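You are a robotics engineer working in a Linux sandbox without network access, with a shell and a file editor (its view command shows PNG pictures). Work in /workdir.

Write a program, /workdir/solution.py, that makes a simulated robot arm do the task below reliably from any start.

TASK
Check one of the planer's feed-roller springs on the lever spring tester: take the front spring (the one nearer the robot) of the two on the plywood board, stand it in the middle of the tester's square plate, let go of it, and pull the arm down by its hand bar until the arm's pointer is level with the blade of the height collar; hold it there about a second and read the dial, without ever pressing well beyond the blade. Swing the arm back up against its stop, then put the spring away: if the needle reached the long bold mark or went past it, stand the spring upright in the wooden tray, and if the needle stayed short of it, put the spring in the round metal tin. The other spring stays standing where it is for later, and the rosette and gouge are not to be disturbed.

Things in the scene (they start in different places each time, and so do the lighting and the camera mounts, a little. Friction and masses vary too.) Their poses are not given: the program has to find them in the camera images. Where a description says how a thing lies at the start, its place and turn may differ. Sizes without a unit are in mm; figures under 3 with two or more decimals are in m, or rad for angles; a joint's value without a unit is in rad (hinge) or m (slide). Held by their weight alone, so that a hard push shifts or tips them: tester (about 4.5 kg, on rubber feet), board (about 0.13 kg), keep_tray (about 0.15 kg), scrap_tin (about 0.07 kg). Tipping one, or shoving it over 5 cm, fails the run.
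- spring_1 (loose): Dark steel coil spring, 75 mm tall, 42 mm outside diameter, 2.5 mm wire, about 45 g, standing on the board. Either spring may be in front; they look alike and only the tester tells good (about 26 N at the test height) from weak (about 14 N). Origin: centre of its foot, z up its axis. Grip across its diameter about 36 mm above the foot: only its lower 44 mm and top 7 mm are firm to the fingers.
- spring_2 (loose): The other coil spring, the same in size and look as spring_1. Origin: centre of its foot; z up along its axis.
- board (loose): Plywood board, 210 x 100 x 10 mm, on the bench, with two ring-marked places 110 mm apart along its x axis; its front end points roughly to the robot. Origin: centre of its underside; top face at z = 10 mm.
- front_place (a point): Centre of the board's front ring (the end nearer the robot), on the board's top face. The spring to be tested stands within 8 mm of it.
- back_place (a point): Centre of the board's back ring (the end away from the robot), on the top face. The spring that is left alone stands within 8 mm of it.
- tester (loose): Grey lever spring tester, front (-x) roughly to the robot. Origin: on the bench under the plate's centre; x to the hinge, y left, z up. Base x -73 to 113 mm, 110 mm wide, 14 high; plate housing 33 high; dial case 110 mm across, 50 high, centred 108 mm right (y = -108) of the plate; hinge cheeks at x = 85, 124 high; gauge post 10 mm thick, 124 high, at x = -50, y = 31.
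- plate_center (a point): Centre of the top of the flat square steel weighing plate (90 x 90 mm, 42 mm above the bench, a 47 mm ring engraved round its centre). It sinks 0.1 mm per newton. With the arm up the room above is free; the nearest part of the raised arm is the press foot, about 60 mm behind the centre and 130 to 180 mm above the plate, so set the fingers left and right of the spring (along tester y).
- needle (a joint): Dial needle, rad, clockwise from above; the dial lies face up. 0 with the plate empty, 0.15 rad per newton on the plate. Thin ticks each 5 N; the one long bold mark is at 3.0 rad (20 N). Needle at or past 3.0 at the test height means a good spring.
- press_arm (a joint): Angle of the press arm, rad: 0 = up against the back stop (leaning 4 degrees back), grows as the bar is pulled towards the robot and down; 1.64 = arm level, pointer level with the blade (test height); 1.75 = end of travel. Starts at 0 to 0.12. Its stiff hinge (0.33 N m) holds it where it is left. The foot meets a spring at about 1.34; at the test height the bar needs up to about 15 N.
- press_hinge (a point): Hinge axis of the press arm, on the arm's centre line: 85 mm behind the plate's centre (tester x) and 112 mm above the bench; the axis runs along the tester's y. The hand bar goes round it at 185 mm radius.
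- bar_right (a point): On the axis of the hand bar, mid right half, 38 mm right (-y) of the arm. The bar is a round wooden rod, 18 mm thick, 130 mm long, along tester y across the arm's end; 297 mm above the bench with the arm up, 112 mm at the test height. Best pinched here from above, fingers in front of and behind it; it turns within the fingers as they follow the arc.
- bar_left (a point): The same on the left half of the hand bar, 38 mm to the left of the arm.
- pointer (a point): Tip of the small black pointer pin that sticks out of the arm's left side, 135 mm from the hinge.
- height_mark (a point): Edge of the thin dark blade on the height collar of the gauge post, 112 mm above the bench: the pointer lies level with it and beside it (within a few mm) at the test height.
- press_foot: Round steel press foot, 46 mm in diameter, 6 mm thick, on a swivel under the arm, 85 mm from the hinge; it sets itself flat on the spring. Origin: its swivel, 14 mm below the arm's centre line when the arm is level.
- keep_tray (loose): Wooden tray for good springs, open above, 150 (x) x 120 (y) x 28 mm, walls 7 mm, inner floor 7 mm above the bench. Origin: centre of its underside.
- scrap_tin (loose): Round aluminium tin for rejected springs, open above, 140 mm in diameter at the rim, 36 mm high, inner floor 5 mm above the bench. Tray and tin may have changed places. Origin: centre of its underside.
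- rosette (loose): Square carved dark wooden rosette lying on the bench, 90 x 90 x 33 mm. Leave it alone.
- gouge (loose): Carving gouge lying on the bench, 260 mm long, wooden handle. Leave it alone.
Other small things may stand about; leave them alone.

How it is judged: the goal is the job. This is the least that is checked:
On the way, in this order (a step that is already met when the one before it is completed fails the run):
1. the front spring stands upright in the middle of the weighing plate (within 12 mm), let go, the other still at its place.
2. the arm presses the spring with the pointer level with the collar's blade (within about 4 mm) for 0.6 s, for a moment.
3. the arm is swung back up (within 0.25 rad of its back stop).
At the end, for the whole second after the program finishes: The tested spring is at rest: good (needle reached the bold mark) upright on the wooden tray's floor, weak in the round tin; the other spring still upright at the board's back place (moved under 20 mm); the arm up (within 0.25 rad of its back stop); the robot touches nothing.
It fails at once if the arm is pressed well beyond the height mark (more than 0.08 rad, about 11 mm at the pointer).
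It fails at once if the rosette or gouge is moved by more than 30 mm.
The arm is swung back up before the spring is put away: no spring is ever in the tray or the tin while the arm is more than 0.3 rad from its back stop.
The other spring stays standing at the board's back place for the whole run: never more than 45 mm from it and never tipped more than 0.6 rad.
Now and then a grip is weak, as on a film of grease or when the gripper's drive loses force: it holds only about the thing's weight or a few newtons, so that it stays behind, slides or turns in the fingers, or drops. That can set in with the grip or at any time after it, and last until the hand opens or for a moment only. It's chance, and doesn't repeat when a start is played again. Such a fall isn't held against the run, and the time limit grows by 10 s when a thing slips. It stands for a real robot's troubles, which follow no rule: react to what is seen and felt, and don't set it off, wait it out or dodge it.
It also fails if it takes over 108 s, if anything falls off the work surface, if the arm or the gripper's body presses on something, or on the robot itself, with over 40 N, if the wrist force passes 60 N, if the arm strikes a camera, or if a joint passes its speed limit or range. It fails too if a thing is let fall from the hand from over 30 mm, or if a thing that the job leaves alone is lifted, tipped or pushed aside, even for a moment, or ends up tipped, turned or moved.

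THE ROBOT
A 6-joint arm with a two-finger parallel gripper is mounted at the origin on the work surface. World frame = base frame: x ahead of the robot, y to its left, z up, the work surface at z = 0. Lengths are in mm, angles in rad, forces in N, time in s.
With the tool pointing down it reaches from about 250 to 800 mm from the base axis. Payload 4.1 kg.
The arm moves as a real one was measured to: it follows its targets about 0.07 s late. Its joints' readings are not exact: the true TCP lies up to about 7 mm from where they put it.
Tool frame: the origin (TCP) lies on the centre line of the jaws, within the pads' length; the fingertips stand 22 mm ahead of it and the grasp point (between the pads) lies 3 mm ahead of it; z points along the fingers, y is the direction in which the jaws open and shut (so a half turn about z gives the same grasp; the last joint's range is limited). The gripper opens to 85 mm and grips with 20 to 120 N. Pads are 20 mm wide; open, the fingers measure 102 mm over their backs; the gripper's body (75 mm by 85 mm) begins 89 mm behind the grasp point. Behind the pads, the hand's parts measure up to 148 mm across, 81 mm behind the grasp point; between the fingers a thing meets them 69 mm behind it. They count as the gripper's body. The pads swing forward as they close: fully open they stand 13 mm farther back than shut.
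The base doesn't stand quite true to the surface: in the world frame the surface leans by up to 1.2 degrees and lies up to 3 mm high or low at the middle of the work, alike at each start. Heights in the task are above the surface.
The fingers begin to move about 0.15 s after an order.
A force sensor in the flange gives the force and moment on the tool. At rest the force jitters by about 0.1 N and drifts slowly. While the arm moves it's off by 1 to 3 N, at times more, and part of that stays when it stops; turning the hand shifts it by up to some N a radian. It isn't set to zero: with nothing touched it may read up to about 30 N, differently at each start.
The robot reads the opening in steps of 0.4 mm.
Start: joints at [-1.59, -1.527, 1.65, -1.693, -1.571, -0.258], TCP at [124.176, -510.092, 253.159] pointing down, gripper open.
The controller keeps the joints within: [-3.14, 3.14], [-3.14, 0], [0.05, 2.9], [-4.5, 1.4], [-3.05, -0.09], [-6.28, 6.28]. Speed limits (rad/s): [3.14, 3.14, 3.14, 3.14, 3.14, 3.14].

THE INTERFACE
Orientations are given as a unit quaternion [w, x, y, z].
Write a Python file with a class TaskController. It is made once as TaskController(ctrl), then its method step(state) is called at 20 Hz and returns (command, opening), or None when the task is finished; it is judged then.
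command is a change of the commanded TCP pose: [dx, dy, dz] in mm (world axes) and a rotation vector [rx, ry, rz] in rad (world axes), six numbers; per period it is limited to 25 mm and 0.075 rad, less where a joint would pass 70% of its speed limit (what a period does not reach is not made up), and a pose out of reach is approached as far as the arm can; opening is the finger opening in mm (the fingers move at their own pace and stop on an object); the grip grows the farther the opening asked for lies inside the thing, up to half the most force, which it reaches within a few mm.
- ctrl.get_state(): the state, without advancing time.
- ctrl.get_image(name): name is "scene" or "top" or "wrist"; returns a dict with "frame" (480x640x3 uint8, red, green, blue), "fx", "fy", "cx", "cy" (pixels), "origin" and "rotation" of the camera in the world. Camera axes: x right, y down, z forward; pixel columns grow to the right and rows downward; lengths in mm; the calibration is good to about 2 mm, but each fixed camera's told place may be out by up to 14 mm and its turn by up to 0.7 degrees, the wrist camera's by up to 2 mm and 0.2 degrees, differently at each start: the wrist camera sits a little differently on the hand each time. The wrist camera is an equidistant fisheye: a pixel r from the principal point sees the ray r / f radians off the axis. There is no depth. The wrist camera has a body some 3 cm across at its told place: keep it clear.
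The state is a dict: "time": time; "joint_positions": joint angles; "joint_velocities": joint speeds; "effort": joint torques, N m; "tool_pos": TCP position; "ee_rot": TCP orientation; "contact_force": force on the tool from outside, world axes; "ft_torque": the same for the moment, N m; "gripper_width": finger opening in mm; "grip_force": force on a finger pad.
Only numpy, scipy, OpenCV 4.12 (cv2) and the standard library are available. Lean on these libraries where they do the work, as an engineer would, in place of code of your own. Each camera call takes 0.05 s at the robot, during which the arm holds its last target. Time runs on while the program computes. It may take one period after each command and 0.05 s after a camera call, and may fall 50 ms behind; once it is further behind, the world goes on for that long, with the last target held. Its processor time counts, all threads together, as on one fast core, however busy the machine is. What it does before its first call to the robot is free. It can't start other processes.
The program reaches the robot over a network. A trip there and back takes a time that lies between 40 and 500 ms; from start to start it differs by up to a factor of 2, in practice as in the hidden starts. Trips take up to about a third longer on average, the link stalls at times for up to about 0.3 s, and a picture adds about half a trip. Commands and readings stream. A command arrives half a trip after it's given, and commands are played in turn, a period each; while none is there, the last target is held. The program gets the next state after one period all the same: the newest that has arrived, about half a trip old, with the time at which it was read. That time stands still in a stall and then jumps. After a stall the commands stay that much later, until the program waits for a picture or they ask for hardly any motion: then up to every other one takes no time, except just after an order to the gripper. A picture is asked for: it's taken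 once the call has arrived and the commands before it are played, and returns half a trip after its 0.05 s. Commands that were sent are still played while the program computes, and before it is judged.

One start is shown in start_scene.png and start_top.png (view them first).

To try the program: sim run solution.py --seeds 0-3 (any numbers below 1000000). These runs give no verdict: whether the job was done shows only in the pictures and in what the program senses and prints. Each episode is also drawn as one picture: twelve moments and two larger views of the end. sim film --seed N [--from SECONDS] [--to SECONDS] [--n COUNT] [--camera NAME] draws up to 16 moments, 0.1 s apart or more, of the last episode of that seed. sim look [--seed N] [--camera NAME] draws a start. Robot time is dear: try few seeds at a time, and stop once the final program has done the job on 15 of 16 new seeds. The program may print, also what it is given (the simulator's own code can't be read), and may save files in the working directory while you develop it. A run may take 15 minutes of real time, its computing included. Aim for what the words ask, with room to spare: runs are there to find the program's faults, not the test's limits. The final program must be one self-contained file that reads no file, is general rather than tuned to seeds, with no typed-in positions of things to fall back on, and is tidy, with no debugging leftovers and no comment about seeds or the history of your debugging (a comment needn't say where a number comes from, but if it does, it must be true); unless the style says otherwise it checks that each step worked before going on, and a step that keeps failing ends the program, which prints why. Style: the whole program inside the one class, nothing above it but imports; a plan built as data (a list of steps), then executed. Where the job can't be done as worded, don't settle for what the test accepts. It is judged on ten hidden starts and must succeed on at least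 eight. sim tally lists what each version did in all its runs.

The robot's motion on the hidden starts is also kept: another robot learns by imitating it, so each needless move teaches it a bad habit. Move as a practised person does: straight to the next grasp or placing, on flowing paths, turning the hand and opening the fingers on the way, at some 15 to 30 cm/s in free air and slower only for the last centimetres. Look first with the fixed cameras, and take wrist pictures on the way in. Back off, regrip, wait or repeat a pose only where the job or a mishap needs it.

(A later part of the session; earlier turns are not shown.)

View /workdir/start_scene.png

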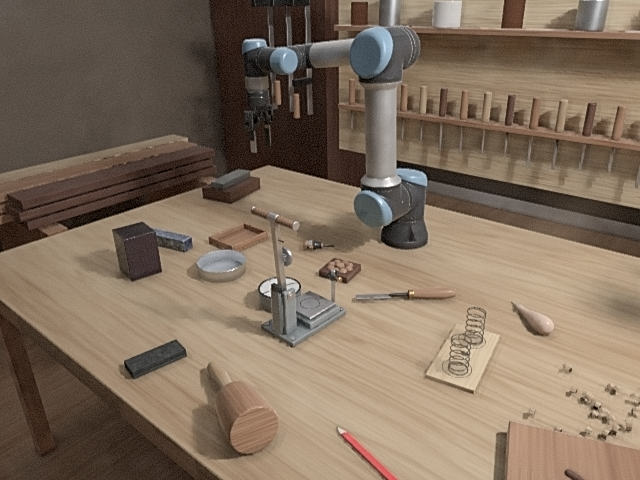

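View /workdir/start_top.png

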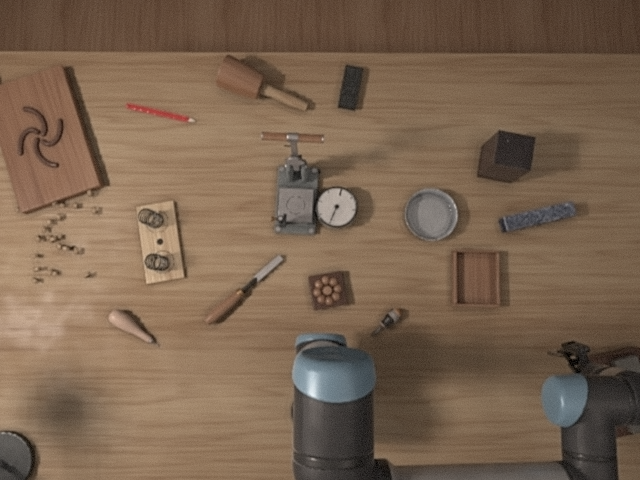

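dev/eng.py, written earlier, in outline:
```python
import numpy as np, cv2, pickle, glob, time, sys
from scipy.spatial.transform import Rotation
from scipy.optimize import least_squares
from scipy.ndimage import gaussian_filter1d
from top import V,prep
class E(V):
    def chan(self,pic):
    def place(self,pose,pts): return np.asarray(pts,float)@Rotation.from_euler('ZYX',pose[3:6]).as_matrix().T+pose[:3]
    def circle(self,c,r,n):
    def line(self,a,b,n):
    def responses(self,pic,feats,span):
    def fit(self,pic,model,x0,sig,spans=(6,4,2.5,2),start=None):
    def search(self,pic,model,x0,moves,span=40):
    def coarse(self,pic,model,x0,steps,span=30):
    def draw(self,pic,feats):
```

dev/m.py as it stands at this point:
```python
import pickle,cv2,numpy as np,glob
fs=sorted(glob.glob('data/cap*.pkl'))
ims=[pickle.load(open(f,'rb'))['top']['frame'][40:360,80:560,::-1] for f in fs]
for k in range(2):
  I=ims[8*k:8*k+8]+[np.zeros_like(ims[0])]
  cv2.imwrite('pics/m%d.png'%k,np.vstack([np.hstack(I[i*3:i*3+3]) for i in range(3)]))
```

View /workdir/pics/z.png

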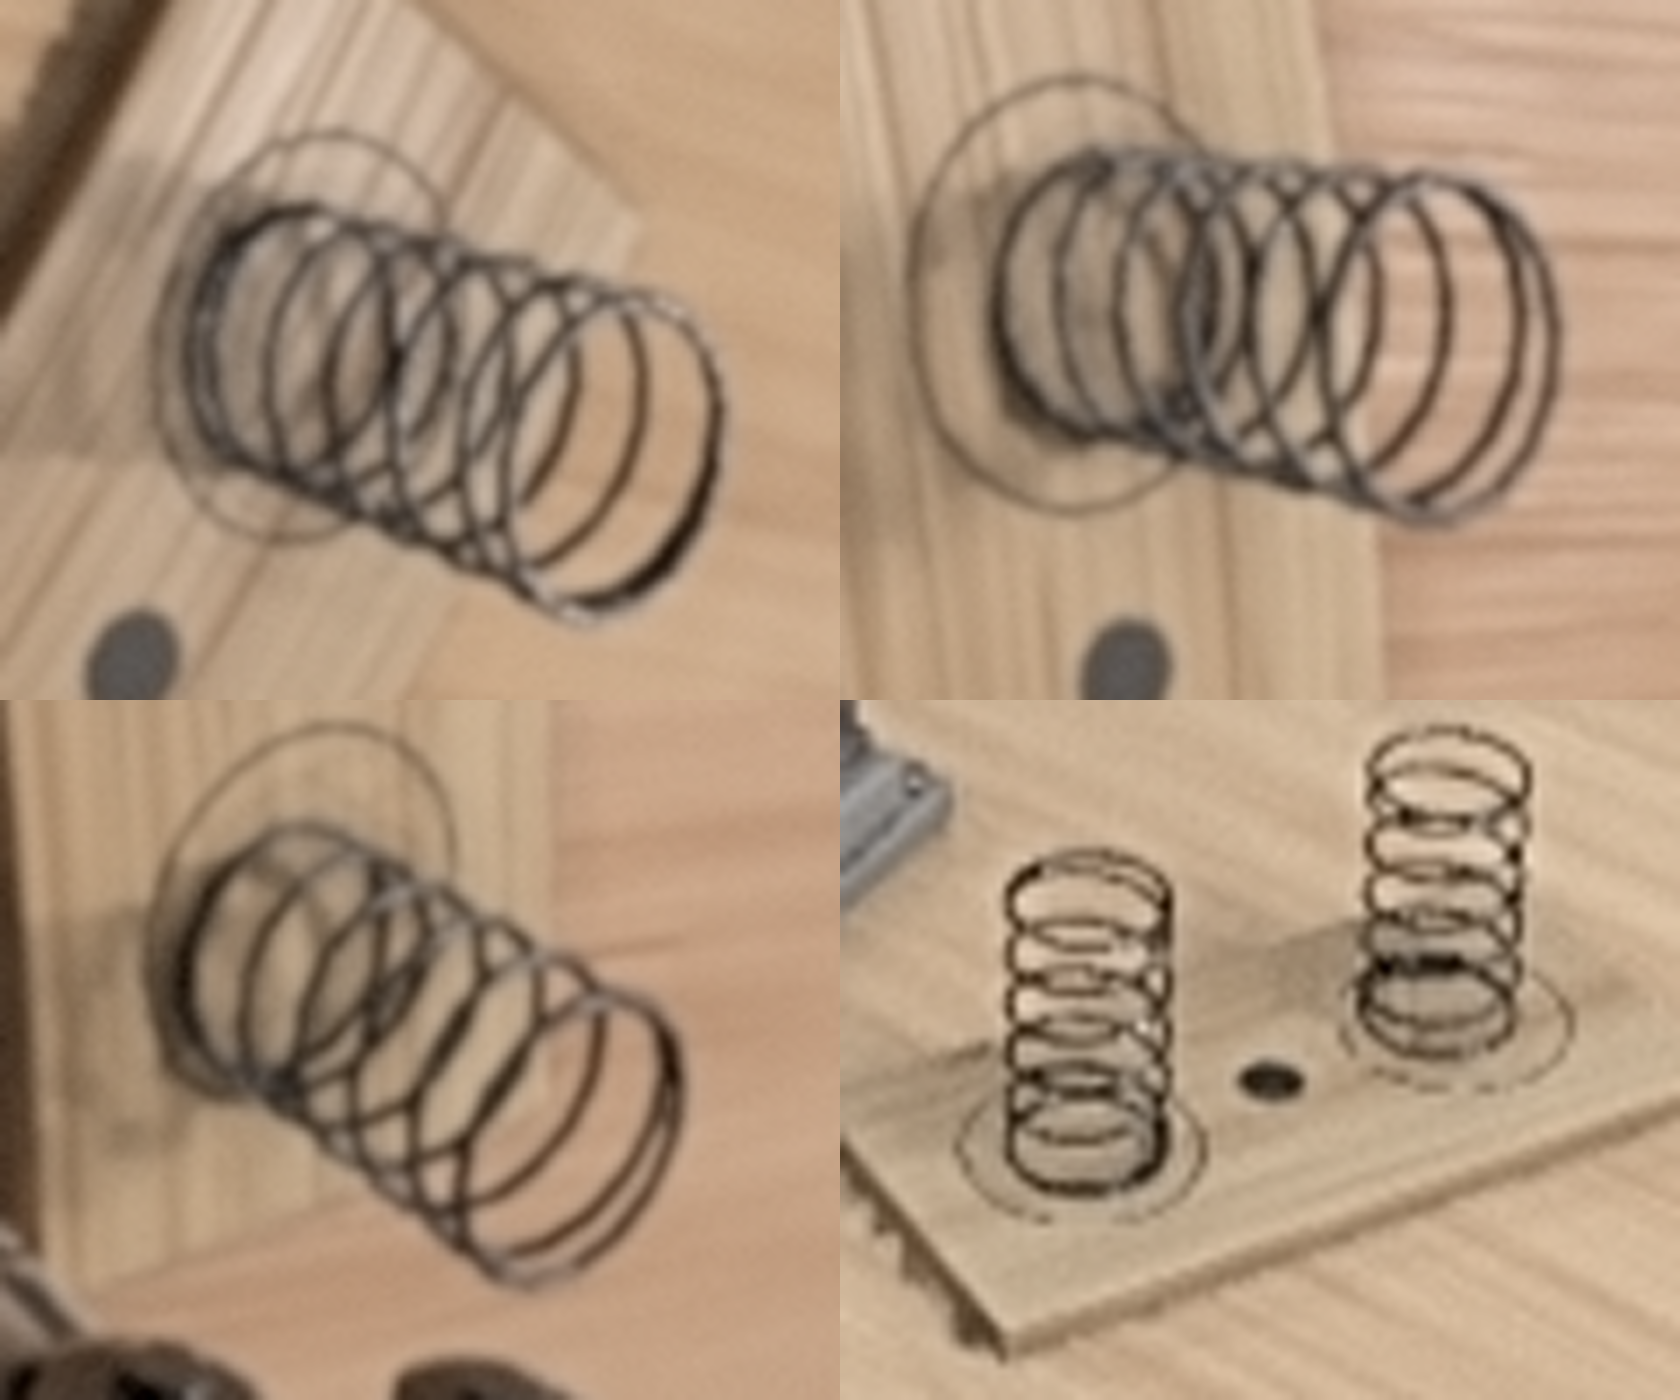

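```bash
cd /workdir; export OMP_NUM_THREADS=1; cat > dev/sp.py <<'E'
from eng import *
np.set_printoptions(precision=2,suppress=True,linewidth=200)
class F(E):
    def chan(s,pic):
        g=cv2.GaussianBlur(pic['frame'].astype(np.float32),(0,0),.7).mean(2); pic['lum']=g/np.median(g); return pic
    def model(s,x,h):
        n,z0,z1,r,e0,e1=x[4:10]
        t=np.linspace(0,1,120); a=x[3]+h*2*np.pi*n*(t-.5)
        P=np.c_[r*np.cos(a),r*np.sin(a),z0+(z1-z0)*t]
        f=[(P,np.gradient(P,axis=0)/5),s.circle([0,0,e0],r,24),s.circle([0,0,e1],r,24)]
        return [(P+x[:3],T,'lum','line',.006) for P,T in f]
e=F(); ims=[]
for f in sorted(glob.glob('data/w*.pkl')):
    D=pickle.load(open(f,'rb')); b,a=D['r']['board'][:2]; p=b-55*np.array([np.cos(a),np.sin(a)])
    for n in ('A2','B2'):
      pic=e.chan(prep(D[n],True))
      for h in (1,-1):
        best=[]
        for ph in np.arange(0,6.28,.785):
            x0=np.r_[p,17,ph,5,3.75,71.25,19.75,1.3,73.7]; m=lambda x:e.model(x,h)
            x=e.coarse(pic,m,x0,{0:np.arange(-36,37,1.5),1:np.arange(-36,37,1.5)} if n=='A2' else {0:np.arange(-7,7,1.),1:np.arange(-7,7,1.)})
            x,q=e.fit(pic,m,x,[5,5,5,.5,.1,1,1,.01,.01,.01],spans=(3,2,2,2)); best.append((q[0],x,q))
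        _,x,q=max(best,key=lambda b:b[0]); print(f,n,h,x,np.array(q))
        if h==1:
            u=(e.project(pic,x[:3]+[0,0,37])*3).astype(int); im=cv2.copyMakeBorder(e.draw(pic,m(x)),200,200,200,200,0); ims.append(im[u[1]:u[1]+400,u[0]:u[0]+400])
            if n=='A2': p=x[:2]
cv2.imwrite('pics/m0.png',np.vstack([np.hstack(ims[::2]),np.hstack(ims[1::2])]))
E
time python3 dev/sp.py
```

View /workdir/pics/m0.png

```text
data/w00.pkl A2 1 [526.83 243.18  16.4    4.56   4.95   3.54  71.47  19.75   1.3   73.7 ] [0.5  0.12 0.5 ]
data/w00.pkl A2 -1 [525.87 244.33  14.5    3.88   4.98   3.65  71.33  19.75   1.3   73.7 ] [0.45 0.17 0.42]
data/w00.pkl B2 1 [528.84 243.88  17.     5.39   4.88   2.89  72.07  19.75   1.3   73.7 ] [0.78 0.67 0.58]
data/w00.pkl B2 -1 [527.21 244.93  15.3    3.91   4.99   3.62  71.29  19.75   1.3   73.7 ] [0.47 0.17 0.58]
data/w01.pkl A2 1 [538.27 267.98  16.61   1.46   4.94   3.48  71.71  19.75   1.3   73.7 ] [0.6  0.17 0.58]
data/w01.pkl A2 -1 [539.63 269.14  20.39   1.57   4.95   3.49  71.63  19.75   1.3   73.7 ] [0.56 0.42 0.04]
data/w01.pkl B2 1 [542.12 270.81  20.46   5.33   4.87   2.99  72.3   19.75   1.3   73.7 ] [0.69 0.21 0.12]
data/w01.pkl B2 -1 [541.92 271.49  15.26   3.67   5.01   4.26  71.62  19.75   1.3   73.7 ] [0.33 0.79 0.54]
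data/w02.pkl A2 1 [510.47 321.64  21.03   1.28   4.98   3.6   71.61  19.75   1.3   73.7 ] [0.48 0.29 0.25]
data/w02.pkl A2 -1 [509.81 322.03  18.53   0.91   4.97   3.65  71.57  19.75   1.3   73.7 ] [0.44 0.04 0.17]
data/w02.pkl B2 1 [513.47 320.47  19.13   1.67   4.91   3.68  72.5   19.75   1.3   73.7 ] [0.78 0.67 0.58]
data/w02.pkl B2 -1 [510.35 319.1   15.49   4.     4.95   3.43  71.85  19.75   1.3   73.7 ] [0.55 0.17 0.12]
data/w03.pkl A2 1 [577.77 290.26  19.4    3.92   4.98   3.51  71.26  19.75   1.3   73.7 ] [0.49 0.5  0.21]
data/w03.pkl A2 -1 [578.8  291.19  19.14   0.75   4.94   3.4   71.62  19.75   1.3   73.7 ] [0.42 0.58 0.08]
data/w03.pkl B2 1 [580.95 289.47  20.04   4.07   4.9    3.49  72.56  19.75   1.3   73.7 ] [0.76 0.58 0.12]
data/w03.pkl B2 -1 [580.43 290.45  17.52   5.33   5.     3.59  71.11  19.75   1.3   73.7 ] [0.37 0.42 0.54]

real	0m2.490s
user	0m2.407s
sys	0m0.347s
```

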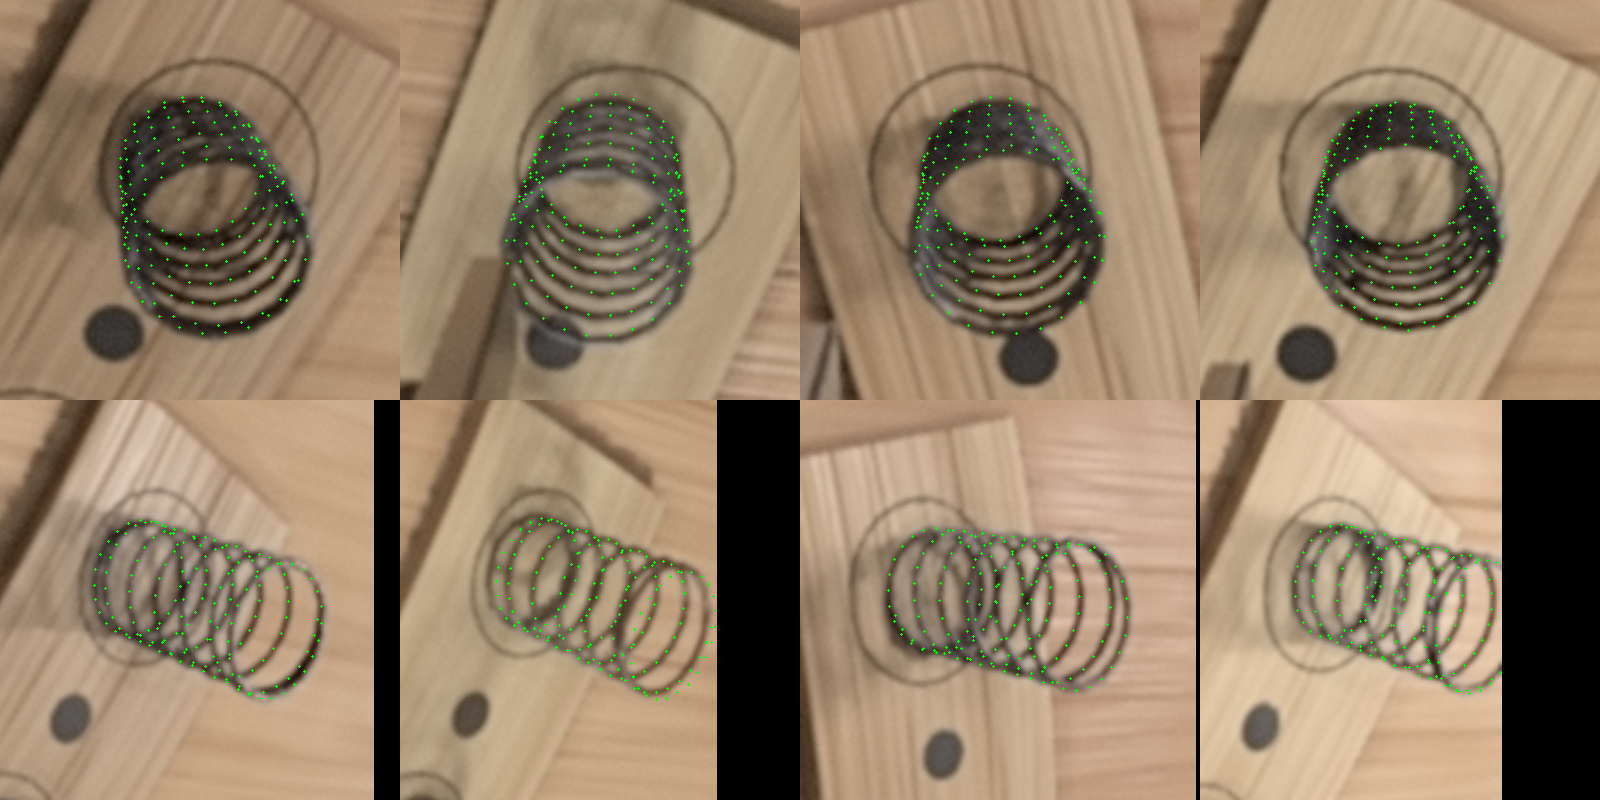

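```bash
cd /workdir; cat > dev/p_head.py <<'E'
import cv2
import numpy as np
from scipy.ndimage import gaussian_filter1d, median_filter
from scipy.optimize import least_squares
from scipy.spatial.transform import Rotation


class TaskController:
    """Tests the front spring on the lever tester and puts it away by the dial's reading.

    Lengths are in mm, angles in rad. A pose is (x, y, z, yaw, pitch, roll) in the world.
    The steps of the plan are generators that yield one robot command per period.
    """

    PERIOD = 0.05
    SPEED, ACCELERATION, TURN_RATE = 290.0, 750.0, 1.2

    SPRING_HEIGHT, SPRING_WIDTH = 75.0, 42.0
    GRIP_HEIGHT = 37.0
    PLATE = np.array([0.0, 0.0, 42.0])
    DIAL = np.array([0.0, -108.0, 47.0])
    DIAL_ZERO, BOLD_MARK = 2.79, 3.0
    HINGE = np.array([85.0, 0.0, 112.0])
    ARM_LENGTH, BAR_WIDTH, BAR_GRIP_Y = 185.0, 18.0, -38.0
    ARM_UP, ARM_LEVEL = 0.07, 1.64

    class Mishap(Exception):
        """A step's check did not pass."""

    def __init__(self, ctrl):
        cv2.setNumThreads(1)
        self.ctrl = ctrl
        self.state = ctrl.get_state()
        self.pos = np.array(self.state["tool_pos"], float)
        self.rot = Rotation.from_quat(self.state["ee_rot"], scalar_first=True)
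        self.opening = 85.0
        self.commands = self.execute()

    def step(self, state):
        self.state = state
        return next(self.commands, None)

E
cat > dev/p_motion.py <<'E'
    # ------------------------------------------------------------------ motion

    def command(self, pos=None, rot=None):
        """The command that takes the target to the given pose; by default it stays."""
        pos = self.pos if pos is None else np.array(pos, float)
        rot = self.rot if rot is None else rot
        change = np.r_[pos - self.pos, (rot * self.rot.inv()).as_rotvec()]
        self.pos, self.rot = pos, rot
        return change, self.opening

    @staticmethod
    def hand_down(yaw):
        """Fingers down, with the wrist camera on the side that `yaw` points to."""
        return Rotation.from_euler("xz", [np.pi, yaw])

    def timing(self, distance, limit):
        """Distance covered after each period, from rest to rest under a speed limit along the way."""
        energy = np.array(limit, float) ** 2
        energy[[0, -1]] = 0
        gain = 2 * self.ACCELERATION * distance
        energy = np.minimum.accumulate(energy - gain) + gain
        energy = np.minimum.accumulate((energy + gain)[::-1])[::-1] - gain
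        speed = np.sqrt(np.maximum(energy, 1e-6))
        time = np.r_[0, np.cumsum(2 * np.diff(distance) / (speed[1:] + speed[:-1]))]
        covered = np.interp(np.arange(-1, time[-1] / self.PERIOD + 2) * self.PERIOD, time, distance)
        return np.r_[np.convolve(covered, [0.25, 0.5, 0.25], "valid")[1:-1], distance[-1]]

    def move(self, *points, rot=None, turn=(0.0, 1.0), opening=None, open_at=0.0, landing=None):
        """One flowing move by way of the points, with the corners rounded.

        The hand turns during the share `turn` of the way and the fingers go to `opening` from
        the share `open_at` on. `landing` is (length, speed) of a slow last stretch.
        """
        corners = np.array([self.pos, *points], float)
        path = [corners[:1]]
        t = np.linspace(0, 1, 200)[:, None]
        for before, corner, after in zip(corners, corners[1:], corners[2:]):
            a, b = (corner + (p - corner) * min(0.5, 130 / (np.linalg.norm(p - corner) + 1e-6))
                    for p in (before, after))
            path.append((1 - t) ** 2 * a + 2 * t * (1 - t) * corner + t ** 2 * b)
        path = np.vstack(path + [corners[-1:]])
        along = np.r_[0, np.cumsum(np.linalg.norm(np.diff(path, axis=0), axis=1))]
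        length = max(along[-1], 0.1)
        distance = np.linspace(0, length, int(length) + 8)

        def at(s):
            return np.column_stack([np.interp(s, along, axis) for axis in path.T])

        def turned(s):
            share = np.clip((s / length - turn[0]) / (turn[1] - turn[0]), 0, 1)
            return share * share * (3 - 2 * share)

        start = self.rot
        twist = np.zeros(3) if rot is None else (rot * start.inv()).as_rotvec()
        bend = np.linalg.norm(np.gradient(np.gradient(at(distance), distance, axis=0), distance, axis=0), axis=1)
        limit = np.minimum(self.SPEED, np.sqrt(1.5 * self.ACCELERATION / (bend + 1e-6)))
        limit = np.minimum(limit, self.TURN_RATE / (np.linalg.norm(twist) * np.gradient(turned(distance), distance) + 1e-9))
        if landing:
            limit = np.where(distance > length - landing[0], np.minimum(limit, landing[1]), limit)
        covered = self.timing(distance, limit)
        for s, pos in zip(covered, at(covered)):
            if opening is not None and s >= open_at * length:
                self.opening = opening
            yield self.command(pos, Rotation.from_rotvec(twist * turned(s)) * start)

    def wait(self, done, timeout):
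        """Holds still until `done()` or for `timeout` seconds; returns whether it came true."""
        for _ in range(round(timeout / self.PERIOD)):
            if done():
                return True
            yield self.command()
        return done()

    def grip(self, width, squeeze):
        """Shuts the fingers on a thing of the given width; returns whether they hold it."""
        self.opening = width - squeeze
        yield from self.wait(lambda: self.holds(width), 1.5)
        return self.holds(width)

    def holds(self, width):
        return abs(self.state["gripper_width"] - width) < 3 and self.state["grip_force"] > 4

    def release(self, width, opening):
        self.opening = opening
        yield from self.wait(lambda: self.state["gripper_width"] > width + 3, 2.0)

E
cat > dev/p_vision.py <<'E'
    # ------------------------------------------------------------------ pictures

    def picture(self, camera):
        pic = dict(self.ctrl.get_image(camera))
        pic["axes"] = Rotation.from_quat(pic["rotation"], scalar_first=True).as_matrix()
        pic["fisheye"] = camera == "wrist"
        pic["colour"] = cv2.GaussianBlur(pic["frame"].astype(np.float32), (0, 0), 0.7)
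        light = cv2.cvtColor(pic["colour"], cv2.COLOR_RGB2GRAY)
        pic["light"] = light / np.median(light[::4, ::4])
        return pic

    @staticmethod
    def project(pic, points):
        ray = (np.asarray(points, float) - pic["origin"]) @ pic["axes"]
        if pic["fisheye"]:
            radius = np.hypot(ray[..., 0], ray[..., 1]) + 1e-9
            scale = np.arctan2(radius, ray[..., 2]) / radius
        else:
            scale = 1 / ray[..., 2]
        return ray[..., :2] * scale[..., None] * [pic["fx"], pic["fy"]] + [pic["cx"], pic["cy"]]

    @staticmethod
    def sample(image, pixels):
        return cv2.remap(image, pixels.astype(np.float32), None, cv2.INTER_LINEAR, borderMode=cv2.BORDER_REPLICATE)

    @staticmethod
    def axes(pose):
        return Rotation.from_euler("ZYX", pose[3:6]).as_matrix()

    def world(self, pose, points):
        return np.asarray(points, float) @ self.axes(pose).T + pose[:3]

    def local(self, pose, points):
        return (np.asarray(points, float) - pose[:3]) @ self.axes(pose)

    # ------------------------------------------------------------------ edge models
    # An outline is (points, tangents, kind). Kinds: "step" is brighter on the tangent's left
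    # seen from above, "edge" may be brighter on either side, "line" is a thin dark line.

    @staticmethod
    def circle(centre, radius, count, kind):
        angle = np.linspace(0, 2 * np.pi, count, endpoint=False)
        out = np.column_stack([np.cos(angle), np.sin(angle), np.zeros(count)])
        return centre + radius * out, np.cross([0, 0, 1], out), kind

    @staticmethod
    def segment(a, b, count, kind):
        along = np.subtract(b, a)
        return np.linspace(a, b, count), np.tile(along / np.linalg.norm(along), (count, 1)), kind

    def dial_direction(self, reading):
        angle = self.DIAL_ZERO - np.asarray(reading)
        return np.stack([np.cos(angle), np.sin(angle), 0 * angle], -1)

    def tester_outlines(self):
        """Dial face, engraved ring, plate edges, dial marks and collar blade in the tester's frame."""
        outlines = [self.circle(self.DIAL, 50, 60, "step"), self.circle(self.PLATE, 23.5, 40, "line")]
        for side in (-44.6, 44.6):
            outlines.append(self.segment((side, -39, 42), (side, 39, 42), 12, "edge"))
            outlines.append(self.segment((-39, side, 42), (39, side, 42), 12, "edge"))
        for reading in np.arange(7) * 0.75:
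            out = self.dial_direction(reading)
            inner, count = (33, 5) if reading == self.BOLD_MARK else (42, 2)
            outlines.append(self.segment(self.DIAL + inner * out, self.DIAL + 46 * out, count, "line"))
        for a, b, count in (((-72.1, 19.5), (-72.1, 33), 6), ((-70, 17.4), (-39, 17.4), 8),
                            ((-37.2, 19.5), (-37.2, 23), 3), ((-70, 34.9), (-64, 34.9), 4)):
            outlines.append(self.segment((*a, 112.5), (*b, 112.5), count, "edge"))
        return outlines

    def placed(self, outlines):
        """The model of a rigid thing: a function from its pose to (points, tangents, kinds)."""
        points, tangents = (np.vstack([o[k] for o in outlines]) for k in (0, 1))
        kinds = np.concatenate([[o[2]] * len(o[0]) for o in outlines])
        return lambda pose: (self.world(pose, points), tangents @ self.axes(pose).T, kinds)

    def edge_responses(self, pic, model, guess, reach):
        """How well the picture shows each model point's edge at offsets along its normal."""
        points, tangents, kinds = model(guess)
        pixels = self.project(pic, points)
        along = self.project(pic, points + tangents) - pixels
        along /= np.linalg.norm(along, axis=1, keepdims=True)
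        normals = along[:, ::-1] * [1, -1]
        offsets = np.arange(-reach - 3, reach + 3.1, 0.5)
        profile = np.mean([self.sample(pic["light"], (pixels + k * along)[:, None] + offsets[:, None] * normals[:, None])
                           for k in (-1.5, 0, 1.5)], axis=0)
        slope, curve = (gaussian_filter1d(profile, 1.6, axis=1, order=k) for k in (1, 2))
        kinds = kinds[:, None]
        response = np.select([kinds == "step", kinds == "edge"], [slope / 0.02, abs(slope) / 0.008], curve / 0.003)
        response[(pixels.min(axis=1) < 5) | (pixels[:, 0] > 634) | (pixels[:, 1] > 400)] = 0
        return pixels, normals, offsets[6:-6], response[:, 6:-6]

    def search_edges(self, pic, model, guess, ranges):
        """Tries a grid of changes {parameter: values} and returns the best guess."""
        points, tangents, kinds = model(guess)
        pixels = self.project(pic, points)
        along = self.project(pic, points + tangents) - pixels
        normals = along[:, ::-1] * [1, -1] / np.linalg.norm(along, axis=1, keepdims=True)
        changes = np.array(np.meshgrid(*ranges.values())).reshape(len(ranges), -1).T
        shifts = [(self.project(pic, model(guess + 1e-3 * np.eye(len(guess))[k])[0]) - pixels) * 1e3 for k in ranges]
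        tried = (pixels + np.tensordot(changes, shifts, 1)).astype(np.float32)
        left, middle, right = (self.sample(pic["light"], tried + (k * normals).astype(np.float32)) for k in (2.5, 0, -2.5))
        score = np.select([kinds == "step", kinds == "edge"], [(left - right) / 0.2, abs(left - right) / 0.2],
                          (np.minimum(left, right) - middle) / 0.04)
        best = np.array(guess, float)
        best[list(ranges)] += changes[np.clip(score, 0, 2).sum(axis=1).argmax()]
        return best

    def fit_edges(self, pic, model, guess, spread, reaches=(5, 3, 2, 2)):
        """Fits the model's parameters, each within about `spread` of the guess.

        Returns them and, for each model point, whether it lies on an edge of the picture.
        """
        spread = np.array(spread, float)
        found = np.array(guess, float)
        for reach in reaches:
            pixels, normals, offsets, response = self.edge_responses(pic, model, found, reach)
            best = np.clip((response * np.exp(-0.5 * (offsets / reach) ** 2)).argmax(axis=1), 1, len(offsets) - 2)
            before, peak, after = (response[np.arange(len(best)), best + k] for k in (-1, 0, 1))
            seen = (peak > 1) & (peak >= before) & (peak >= after)
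            gap = offsets[best] + 0.25 * (before - after) / np.minimum(before - 2 * peak + after, -1e-6)
            slopes = np.column_stack([100 * ((self.project(pic, model(found + 0.01 * d)[0]) - pixels) * normals).sum(axis=1)
                                      for d in np.diag(spread)])
            change = np.zeros(len(found))
            for _ in range(8):
                weight = seen / (1 + ((gap - slopes @ change) / (reach / 4)) ** 2) / 0.7
                change = np.linalg.lstsq(np.vstack([slopes * weight[:, None], np.eye(len(found))]),
                                         np.r_[gap * weight, (guess - found) / spread], rcond=None)[0]
            found += change * spread
        return found, seen & (abs(gap - slopes @ change) < 0.8)

    def see_tester(self, pic, doubt):
        """Refines the tester's pose from a wrist picture; it may be off by `doubt` mm so far."""
        model = self.placed(self.tester_outlines())
        shifts = np.linspace(-doubt, doubt, int(doubt) // 2 * 2 + 1)
        guess = self.search_edges(pic, model, self.tester, {0: shifts, 1: shifts, 3: np.linspace(-1, 1, 7) * doubt / 350})
        pose, on_edge = self.fit_edges(pic, model, guess, [5, 5, 6, 0.03, 0.012, 0.012], (6, 4, 3, 2, 2))
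        self.note("tester", pic, pose, on_edge)
        if on_edge.mean() < 0.3:
            raise self.Mishap("the tester is not where it was expected")
        self.tester = pose

    def read_needle(self, pic):
        """The needle's angle from the dial's zero, and how clearly it stands out."""
        readings = np.arange(-0.4, 2 * np.pi - 0.4, 0.01)
        rays = self.dial_direction(readings)[:, None] * np.arange(10, 29)[:, None] + self.DIAL + [0, 0, 2.5]
        light = self.sample(pic["light"], self.project(pic, self.world(self.tester, rays)))
        darkness = np.median(np.minimum(np.roll(light, 25, 0), np.roll(light, -25, 0)) - light, axis=1) / np.median(light)
        darkness = gaussian_filter1d(darkness, 3, mode="wrap")
        return readings[darkness.argmax()], darkness.max()

    # ------------------------------------------------------------------ finding a spring

    def coil(self, middle, axis, phase):
        """The wire's centre line: a closed turn, five open turns, a closed turn."""
        turns = np.linspace(-3.5, 3.5, 169)
        across = np.cross(axis, [0.6, 0.64, 0.48])
        across /= np.linalg.norm(across)
        angle = (phase + 2 * np.pi * turns)[:, None]
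        height = np.interp(turns, [-3.5, -2.5, 2.5, 3.5], [-36.2, -35.3, 35.3, 36.2])[:, None]
        return middle + height * axis + 19.75 * (np.cos(angle) * across + np.sin(angle) * np.cross(axis, across))

    @staticmethod
    def detail(image):
        return cv2.GaussianBlur(image, (0, 0), 0.9) - cv2.GaussianBlur(image, (0, 0), 4)

    def draw_coil(self, pic, wire, corner, size, thickness):
        canvas = np.zeros((3 * size[1], 3 * size[0]), np.uint8)
        line = np.round(((self.project(pic, wire) - corner) * 3 + 1) * 16).astype(np.int32)
        cv2.polylines(canvas, [line], False, 255, thickness, cv2.LINE_8, 4)
        canvas = cv2.resize(canvas, tuple(size), interpolation=cv2.INTER_AREA)
        return self.detail(cv2.GaussianBlur(canvas.astype(np.float32), (0, 0), 0.8))

    def see_spring(self, pic, middle, axis, doubt, spread, hidden=None):
        """Matches a drawn coil to the picture, within `doubt` mm sideways of `middle`.

        `spread` is how far height and lean may differ from the guess. Returns the spring's
        middle, its axis and the match's correlation.
        """
        middle, axis = np.array(middle, float), np.array(axis, float)
        pad = 200
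        dark = -self.detail(np.log(pic["colour"][..., 0] + 40))
        dark = np.clip(dark, -0.2, 0.2) * (1 if hidden is None else ~hidden)
        dark = np.pad(dark, pad)
        visible = np.pad(np.ones(pic["light"].shape, bool) if hidden is None else ~hidden, pad)
        scale = pic["fx"] / np.linalg.norm(middle - pic["origin"])
        thickness = max(1, round(3 * 2.5 * scale))

        def window(middle):
            pixels = self.project(pic, self.coil(middle, axis, 0))
            corner = pixels.min(axis=0).astype(int) - 10
            return corner, pixels.max(axis=0).astype(int) + 10 - corner

        def crop(image, corner, size):
            x, y = corner + pad
            return image[max(y, 0):y + size[1], max(x, 0):x + size[0]]

        def slide(middle, phase, doubt):
            corner, size = window(middle)
            reach = int(doubt * scale) + 1
            area = crop(dark, corner - reach, size + 2 * reach)
            if area.shape[::-1] != tuple(size + 2 * reach):
                return 0.0, middle, phase
            drawn = self.draw_coil(pic, self.coil(middle, axis, phase), corner, size, thickness)
            _, score, _, where = cv2.minMaxLoc(cv2.matchTemplate(area, drawn, cv2.TM_CCORR))
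            slopes = self.project(pic, middle + np.eye(3)[:2]) - self.project(pic, middle)
            shift = np.linalg.solve(slopes.T, np.array(where) - reach)
            return score / np.linalg.norm(drawn), middle + [*shift, 0], phase

        phases = np.arange(8) * np.pi / 4
        if doubt > 8:
            _, middle, _ = max((slide(middle, p, doubt) for p in phases[::2]), key=lambda m: m[0])
        sight = (middle - pic["origin"]) / (middle - pic["origin"])[2]
        score, middle, phase = max((slide(middle + k * spread[0] * sight, p, 5) for p in phases for k in (-1, 0, 1)),
                                   key=lambda m: m[0])
        if score <= 0:
            return middle, axis, 0.0
        corner, size = window(middle)
        mask = crop(visible, corner, size)
        seen = crop(dark, corner, size)[mask]
        seen = seen / np.linalg.norm(seen)
        leans = np.linalg.svd(axis[None])[2][1:]

        def spring(x):
            leaning = axis + x[4:] @ leans * 0.03
            return middle + x[:3] * [1, 1, 0] + 3 * x[2] * sight, leaning / np.linalg.norm(leaning), phase + 0.4 * x[3]

        def misfit(x):
            drawn = self.draw_coil(pic, self.coil(*spring(x)), corner, size, thickness)[mask]
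            return np.r_[drawn / (np.linalg.norm(drawn) + 1e-9) - seen,
                         0.05 * x[2] * 3 / spread[0], 0.05 * x[4:] * 0.03 / spread[1]]

        def slopes(x):
            return np.column_stack([(misfit(x + d) - misfit(x - d)) / 0.6 for d in 0.3 * np.eye(6)])

        fit = least_squares(misfit, np.zeros(6), slopes, max_nfev=8, ftol=2e-3)
        middle, axis, phase = spring(fit.x)
        self.note("spring", pic, middle, axis, phase, 1 - fit.cost)
        return middle, axis, 1 - fit.cost

E
cat > dev/p_survey.py <<'E'
    # ------------------------------------------------------------------ the view from above

    def find_things(self, pic):
        """Poses of the tester, tin, tray and board, from maps of the bench at their heights."""
        cell = 3.0
        x, y = np.meshgrid(np.arange(100, 850, cell), np.arange(-650, 650, cell), indexing="ij")
        in_reach = (np.hypot(x, y) > 250) & (np.hypot(x, y) < 820)
        kx, ky = np.meshgrid(*[np.arange(-36, 37) * cell] * 2, indexing="ij")
        radius = np.hypot(kx, ky)

        def plan(image, height):
            return self.sample(image, self.project(pic, np.dstack([x, y, np.full_like(x, height)])))

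        def against_bench(image):
            small = cv2.resize(image, None, fx=1 / 8, fy=1 / 8, interpolation=cv2.INTER_AREA)
            return image - cv2.resize(median_filter(small, 15), image.shape[::-1])

        def contrast(image, inside, outside):
            return cv2.filter2D(image, -1, (inside / inside.sum() - outside / outside.sum()).astype(np.float32))

        def peak(score, yaw=0.0):
            best = np.unravel_index(np.where(in_reach, score, -np.inf).argmax(), score.shape)
            return score[best], np.array([x[best], y[best], 0, yaw, 0, 0])

        def turned(u, v, yaw):
            return u * np.cos(yaw) + v * np.sin(yaw), v * np.cos(yaw) - u * np.sin(yaw)

        red, green, blue = cv2.split(np.log(pic["colour"] + 8))
        light = (red + green + blue) / 3
        shade = against_bench(light)
        grey = np.clip(against_bench(blue - red) / 0.3, 0, 1)
        found = {}

        # The dial is a pale disc with a dark hub and a dark rim all round; the grey base lies beside it.
        face = plan(light, self.DIAL[2])
        sector = np.arctan2(ky, kx) // (np.pi / 4) % 8
        marks = [contrast(face, (sector == k) & (abs(radius - 40) < 6), (sector == k) & (abs(radius - 53) < 2.5))
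                 for k in range(8)] + [contrast(face, abs(radius - 20) < 8, radius < 5)]
        greyness = plan(grey, 25)
        score, dial = peak(np.min(marks, axis=0) * cv2.blur(greyness, (23, 23)))
        near = np.hypot(x - dial[0], y - dial[1]) < 210

        def base_cover(yaw):
            u, v = turned(x[near] - dial[0], y[near] - dial[1], yaw)
            return greyness[near][(abs(u - 20) < 93) & (abs(v + self.DIAL[1]) < 55)].mean()

        dial[3] = max(np.arange(-1, 1, 0.025), key=base_cover)
        tester = np.r_[self.world(dial, [0, -self.DIAL[1], 0]), dial[3:]]
        found["tester"] = score / 0.1, tester

        # The tin is the other grey disc, and not a dark one.
        score = contrast(greyness, radius < 66, abs(radius - 80) < 6)
        score += np.minimum(cv2.blur(plan(shade, 25), (31, 31)) + 0.35, 0) * 2
        score[(np.hypot(x - dial[0], y - dial[1]) < 100) | (np.hypot(x - tester[0], y - tester[1]) < 110)] = 0
        score, tin = peak(score)
        found["tin"] = score / 0.5, tin

        # The tray is a rectangle redder and darker than the bench.
        wood = plan(np.clip(against_bench(red - green) / 0.12, -1, 1) - 0.5 * np.clip(shade / 0.3, -1, 1), 28)

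        def tray_at(yaw):
            u, v = turned(kx, ky, yaw)
            outside = np.maximum(abs(u) - 75, abs(v) - 60)
            return peak(contrast(wood, abs(outside + 12) < 12, abs(outside - 8) < 6), yaw)

        score, tray = max(map(tray_at, np.arange(-1.5, 1.6, 0.15)), key=lambda m: m[0])
        found["tray"] = score / 0.35, tray

        # The board shows as two dark coils 110 mm apart with a dot between them.
        wire = cv2.morphologyEx(light, cv2.MORPH_BLACKHAT, cv2.getStructuringElement(cv2.MORPH_ELLIPSE, (11, 11)))
        coils = contrast(np.mean([plan(wire, z) for z in (15, 45, 80)], axis=0), abs(radius - 19) < 4, abs(radius - 42) < 4)
        loose = cv2.dilate(coils, np.ones((5, 5)))
        dot = np.clip(contrast(plan(light, 10), abs(radius - 15) < 3, radius < 5), 0, 0.5)

        def board_at(yaw):
            half = np.round(55 / cell * np.array([np.cos(yaw), np.sin(yaw)])).astype(int)
            front, back = np.roll(loose, half, (0, 1)), np.roll(loose, -half, (0, 1))
            return peak(np.minimum(front, back) + 0.1 * (front + back) + 0.3 * dot, yaw)

        score, board = max(map(board_at, np.arange(-1.2, 1.2, 0.06)), key=lambda m: m[0])
        found["board"] = score / 0.15, board
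        for name, end in (("front spring", -55), ("back spring", 55)):
            place = self.world(board, [end, 0, 0])
            score, pose = peak(np.where(np.hypot(x - place[0], y - place[1]) < 14, coils, 0))
            found[name] = score / 0.08, pose
        self.note("things", pic, found)
        for name, (score, _) in found.items():
            if score < 1:
                raise self.Mishap(f"the {name} is not to be seen from above")
        return {name: pose for name, (_, pose) in found.items()}

E
cat > dev/p_steps.py <<'E'
    def note(self,*a): pass
    def bar_point(self, angle):
        lean=angle-self.ARM_UP
        return self.HINGE+[-self.ARM_LENGTH*np.sin(lean),self.BAR_GRIP_Y,self.ARM_LENGTH*np.cos(lean)]
    def execute(self):
        th=self.find_things(self.picture('top')); self.tester=th['tester']; up=np.array([0,0,1.])
        T=lambda *p:self.world(self.tester,p)
        yaw=self.tester[3]; f=th['front spring'][:3]; back=np.array([np.cos(yaw),np.sin(yaw),0])
        look=f-35*back+150*up
        mid=(self.pos+look)/2; mid[:2]*=max(1,380/np.hypot(*mid[:2])); mid[2]=230
        yield from self.move(mid,look,rot=self.hand_down(yaw+np.pi),opening=66)
        pic=self.picture('wrist'); m,ax,q=self.see_spring(pic,f+50*up,up,32,(7,.015))
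        off=m-47.5*up-f; self.tester[:3]+=off
        g=m+(self.GRIP_HEIGHT-37.5)*up
        yield from self.move(g+75*up,g,landing=(10,80))
        print('grip',(yield from self.grip(42,3)))
        yield from self.move(np.r_[g[:2],200],T(-20,25,185))
        pic=self.picture('wrist'); self.see_tester(pic,18)
        g=T(0,0,42+self.GRIP_HEIGHT)
        yield from self.move(g+85*up,g+3*up,rot=self.hand_down(self.tester[3]+np.pi),landing=(10,60))
        yield from self.wait(lambda:False,.4); f0=self.state['contact_force'][2]
        for k in range(60):
            if self.state['contact_force'][2]-f0>2: break
            yield self.command(self.pos-.15*up)
        print('touch',self.state['tool_pos']-g)
        yield from self.release(42,56)
        b=self.bar_point(self.ARM_UP)
        yield from self.move(T(0,0,190),T(-15,-30,345),T(*b)+45*up,rot=self.hand_down(self.tester[3]-np.pi/2),turn=(.25,1),opening=52,open_at=.3)
        pic=self.picture('wrist'); self.see_tester(pic,6); print('needle',self.read_needle(pic))
        self.see_spring(pic,T(0,0,79.5),up,8,(3,.015))
        yield from self.move(T(*b)+2*up,rot=self.hand_down(self.tester[3]-np.pi/2),landing=(10,80))
        print('grip',(yield from self.grip(18,2)))
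        self.picture('wrist'); f0=self.state['contact_force'].copy()
        def arc(a0,a1):
            d=np.linspace(0,abs(a1-a0)*185,200)
            for s in self.timing(d,np.full(200,90.)):
                a=a0+np.sign(a1-a0)*s/185
                if np.linalg.norm(self.state['contact_force']-f0)>35: print('FORCE',a); return a
                yield self.command(T(*self.bar_point(a))+2*up)
            return a1
        a=yield from arc(.07,1.6)
        yield from self.wait(lambda:False,.4)
        pic=self.picture('wrist'); self.picture('scene'); print('needle',self.read_needle(pic))
        yield from arc(a,.07)
        self.picture('wrist')
        yield from self.release(18,50)
        yield from self.move(self.pos+45*up)
E
cat > dev/wrap.py <<'E'

Base=TaskController
import pickle,os
class TaskController(Base):
    def __init__(s,c):
        s.L=dict(pics=[],notes=[],log=[]); Base.__init__(s,c)
    def picture(s,cam):
        p=Base.picture(s,cam); p['i']=len(s.L['pics'])
        s.L['pics'].append(dict({k:v for k,v in p.items() if k in('frame','fx','fy','cx','cy','origin','rotation')},cam=cam,t=s.state['time'],pos=s.pos.copy(),rot=s.rot.as_quat(),width=s.state['gripper_width'],tester=np.array(getattr(s,'tester',0))))
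        if p['i']==0: s.name='/workdir/data/r_%s_%d.pkl'%(TAG,abs(int(p['origin'][0]*1000))%100000); print(s.name)
        return p
    def step(s,st):
        try: r=Base.step(s,st)
        except Exception:
            import traceback; print(traceback.format_exc()); r=None
        s.L['log'].append(np.r_[st['time'],st['tool_pos'],st['contact_force'],st['gripper_width'],st['grip_force'],s.pos,s.opening,st['ft_torque']])
        if r is None: pickle.dump(s.L,open(s.name,'wb'))
        return r
    def note(s,k,pic,*a):
        np.set_printoptions(precision=2,suppress=True,linewidth=200)
        s.L['notes'].append((k,pic['i'],a))
        if k=='things': print({n:round(float(v[0]),1) for n,v in a[0].items()})
        else: print('%.1f'%s.state['time'],k,pic['i'],*[round(x.mean(),2) if getattr(x,'dtype',0)==bool else np.r_[x[:3],np.degrees(x[3:6]),x[6:]] if np.size(x)>=6 else np.round(x,3) for x in a])
E
cat > dev/mk.sh <<'E'
cd /workdir; cat dev/p_head.py dev/p_steps.py dev/p_motion.py dev/p_vision.py dev/p_survey.py > dev/full.py
(cat dev/full.py; echo "TAG='$1'"; cat dev/wrap.py) > dev/run.py
E
sh dev/mk.sh a
cat > dev/off.py <<'E'
import sys,pickle,glob,time; sys.path.insert(0,'/workdir/dev')
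from full import *
np.set_printoptions(precision=2,suppress=True,linewidth=200); cv2.setNumThreads(1)
class O(TaskController):
    def __init__(s): s.ctrl=s; s.last={}
    def get_image(s,n): return s.raw
    def load(s,raw,cam=None):
        s.raw=raw
        if 'pos' in raw: s.pos=raw['pos']; s.rot=Rotation.from_quat(raw['rot']); s.state=dict(gripper_width=raw['width']); s.tester=raw['tester'].copy()
        return s.picture(cam or raw['cam'])
    def note(s,k,pic,*a): s.last[k]=a
    def draw(s,pic,P,f=3,im=None,col=(0,255,0)):
        if im is None: im=cv2.resize(pic['frame'][...,::-1],None,fx=f,fy=f,interpolation=cv2.INTER_CUBIC)
        for u in s.project(pic,P): cv2.circle(im,tuple(((u+.5)*f-.5).round().astype(int)),1,col,-1)
        return im
o=O()
E
cat > dev/t1.py <<'E'
from off import *
for f in sorted(glob.glob('data/cap*.pkl')):
    t=time.process_time(); r=o.find_things(o.load(pickle.load(open(f,'rb'))['top'],'top')); print(round(time.process_time()-t,2),[(v[1][[0,1,3]].tolist().__repr__()[:0],np.round(v[1][:2]).astype(int).tolist(),round(float(v[0]),1))[1:] for v in o.last['things'][0].values()])
for f in sorted(glob.glob('data/w*.pkl')):
    D=pickle.load(open(f,'rb')); th=o.find_things(o.load(D['top'],'top'))
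    for n in ('A','A2','B2'):
        t=time.process_time();print(n,o.see_spring(o.load(D[n],'wrist'),th['front spring'][:3]+[0,0,50],[0,0,1.],32,(7,.015)),round(time.process_time()-t,2))
    for n in ('B','B2','C','C2'):
        o.tester=th['tester'];t=time.process_time(); p=o.load(D[n],'wrist'); o.see_tester(p,28); print(n,o.tester[:3],np.degrees(o.tester[3:]),o.last['tester'][1].mean(),o.read_needle(p),round(time.process_time()-t,2))
E
OMP_NUM_THREADS=1 python3 dev/t1.py
```

```text
0.28 [([600, 112], 5.1), ([385, -266], 1.8), ([619, -185], 2.6), ([574, 331], 2.6), ([520, 325], 2.6), ([634, 340], 2.5)]
0.26 [([609, 32], 5.2), ([670, -281], 1.8), ([493, -377], 2.1), ([574, 223], 3.4), ([526, 238], 4.1), ([628, 205], 3.7)]
0.27 [([609, 30], 3.8), ([643, -248], 1.8), ([454, -221], 3.0), ([574, 283], 3.2), ([523, 292], 3.9), ([631, 274], 3.3)]
0.28 [([646, 40], 5.0), ([523, -296], 1.8), ([697, -212], 2.4), ([640, 274], 3.0), ([589, 298], 4.0), ([691, 250], 3.0)]
0.28 [([569, 12], 5.4), ([640, -236], 1.8), ([352, -275], 1.9), ([469, 307], 3.3), ([421, 313], 4.0), ([526, 301], 3.6)]
0.28 [([557, 166], 5.8), ([424, -416], 1.8), ([589, -218], 2.4), ([526, 325], 2.7), ([478, 310], 3.3), ([577, 343], 2.7)]
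0.28 [([523, 145], 4.1), ([370, -230], 1.8), ([583, -344], 2.1), ([472, 448], 2.8), ([415, 451], 3.2), ([529, 445], 2.7)]
0.26 [([504, 3], 2.8), ([364, -419], 1.8), ([544, -251], 1.9), ([487, 433], 2.3), ([436, 427], 2.4), ([541, 442], 2.0)]
0.27 [([540, 93], 5.0), ([343, -329], 1.8), ([553, -347], 2.1), ([517, 331], 2.9), ([463, 325], 4.6), ([577, 337], 2.7)]
0.26 [([556, 40], 4.0), ([382, -278], 1.8), ([583, -338], 2.4), ([463, 388], 2.0), ([418, 358], 2.9), ([511, 418], 1.5)]
0.27 [([502, 133], 5.7), ([538, -428], 1.9), ([253, -332], 1.9), ([391, 295], 4.3), ([343, 310], 5.2), ([448, 280], 5.3)]
0.27 [([506, 81], 5.1), ([640, -257], 1.8), ([421, -290], 1.7), ([517, 421], 2.4), ([463, 397], 3.3), ([565, 445], 2.1)]
0.27 [([599, -7], 4.7), ([664, -236], 1.9), ([373, -215], 2.6), ([472, 346], 3.1), ([424, 358], 4.5), ([526, 334], 3.2)]
0.27 [([637, 10], 4.2), ([655, -290], 1.8), ([358, -332], 2.0), ([511, 298], 3.0), ([466, 316], 3.4), ([565, 283], 3.2)]
0.29 [([585, -68], 5.9), ([340, -356], 1.9), ([526, -365], 2.1), ([418, 295], 3.7), ([367, 289], 4.5), ([478, 304], 4.2)]
0.29 [([470, 113], 3.9), ([598, -332], 1.6), ([319, -326], 2.2), ([415, 397], 2.6), ([361, 388], 3.6), ([472, 409], 2.4)]
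A (array([527.96, 243.94,  51.56]), array([-0.01, -0.01,  1.  ]), np.float64(0.7904392409001514)) 0.07
A2 (array([528.09, 244.06,  51.06]), array([-0.01, -0.01,  1.  ]), np.float64(0.7940485761408435)) 0.06
B2 (array([528.44, 241.46,  56.86]), array([-0.01,  0.  ,  1.  ]), np.float64(0.8447497606831901)) 0.05
B [610.2   38.07   8.05] [ 8.05 -0.85  0.68] 0.7204301075268817 (np.float64(-0.0399999999999997), np.float32(0.4647612)) 0.07
B2 [610.22  38.02   8.18] [ 8.08 -0.86  0.69] 0.7204301075268817 (np.float64(-0.0399999999999997), np.float32(0.4517518)) 0.04
C [610.95  39.62   7.18] [ 8.36 -0.46  0.42] 0.7096774193548387 (np.float64(-0.05999999999999972), np.float32(0.34152687)) 0.04
C2 [611.47  39.7    7.91] [ 8.21 -0.54  0.54] 0.7365591397849462 (np.float64(-0.05999999999999972), np.float32(0.32187048)) 0.04
A (array([539.38, 268.25,  54.13]), array([-0.  , -0.01,  1.  ]), np.float64(0.7579793188168954)) 0.06
A2 (array([539.33, 268.25,  53.92]), array([-0.01, -0.01,  1.  ]), np.float64(0.7533763309188035)) 0.06
B2 (array([541.35, 267.09,  56.73]), array([-0.01,  0.01,  1.  ]), np.float64(0.8386615194116488)) 0.05
B [624.25   3.39   6.11] [ 7.55 -0.93  0.42] 0.7096774193548387 (np.float64(-0.009999999999999676), np.float32(0.4082422)) 0.04
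B2 [624.36   3.32   5.98] [ 7.5  -0.91  0.29] 0.7096774193548387 (np.float64(-0.019999999999999685), np.float32(0.40722522)) 0.04
C [624.28   7.14   6.01] [ 8.09 -0.9   0.25] 0.7741935483870968 (np.float64(-0.019999999999999685), np.float32(0.25015634)) 0.04
C2 [624.32   7.18   5.56] [ 8.04 -0.79  0.31] 0.7795698924731183 (np.float64(-0.019999999999999685), np.float32(0.24651413)) 0.04
A (array([512.45, 321.12,  53.57]), array([-0.01, -0.01,  1.  ]), np.float64(0.7529080597255565)) 0.06
A2 (array([512.26, 321.21,  54.02]), array([-0.01, -0.01,  1.  ]), np.float64(0.7533350052740173)) 0.06
B2 (array([513.34, 319.1 ,  57.79]), array([-0.02,  0.01,  1.  ]), np.float64(0.8635935558627271)) 0.05
B [592.14 107.16   7.97] [-4.61 -0.83  0.76] 0.7365591397849462 (np.float64(-0.019999999999999685), np.float32(0.51780134)) 0.04
B2 [591.97 107.08   8.07] [-4.6  -0.54  0.76] 0.6666666666666666 (np.float64(-0.009999999999999676), np.float32(0.51530457)) 0.04
C [591.7  108.89   7.04] [-4.1  -0.47  0.42] 0.6612903225806451 (np.float64(-0.029999999999999694), np.float32(0.303343)) 0.03
C2 [591.45 108.93   6.38] [-4.16 -0.11  0.41] 0.6666666666666666 (np.float64(-0.0399999999999997), np.float32(0.28299242)) 0.03
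A (array([578.93, 290.39,  52.33]), array([-0.01, -0.01,  1.  ]), np.float64(0.7908254680303323)) 0.05
A2 (array([578.76, 290.18,  53.1 ]), array([-0.01, -0.01,  1.  ]), np.float64(0.7914189901038644)) 0.06
B2 (array([580.67, 288.25,  57.71]), array([-0.01,  0.01,  1.  ]), np.float64(0.8621693175896706)) 0.05
B [634.43  34.97   6.99] [-2.91 -0.78  0.95] 0.7096774193548387 (np.float64(3.3306690738754696e-16), np.float32(0.40816465)) 0.03
B2 [634.46  35.05   6.99] [-2.94 -0.74  0.94] 0.7204301075268817 (np.float64(3.3306690738754696e-16), np.float32(0.40873268)) 0.04
C [632.37  36.82   6.01] [-2.44 -0.28  0.24] 0.6612903225806451 (np.float64(-0.0399999999999997), np.float32(0.28454804)) 0.04
C2 [632.58  36.87   6.48] [-2.55 -0.31  0.25] 0.6774193548387096 (np.float64(-0.0399999999999997), np.float32(0.26388922)) 0.04
```

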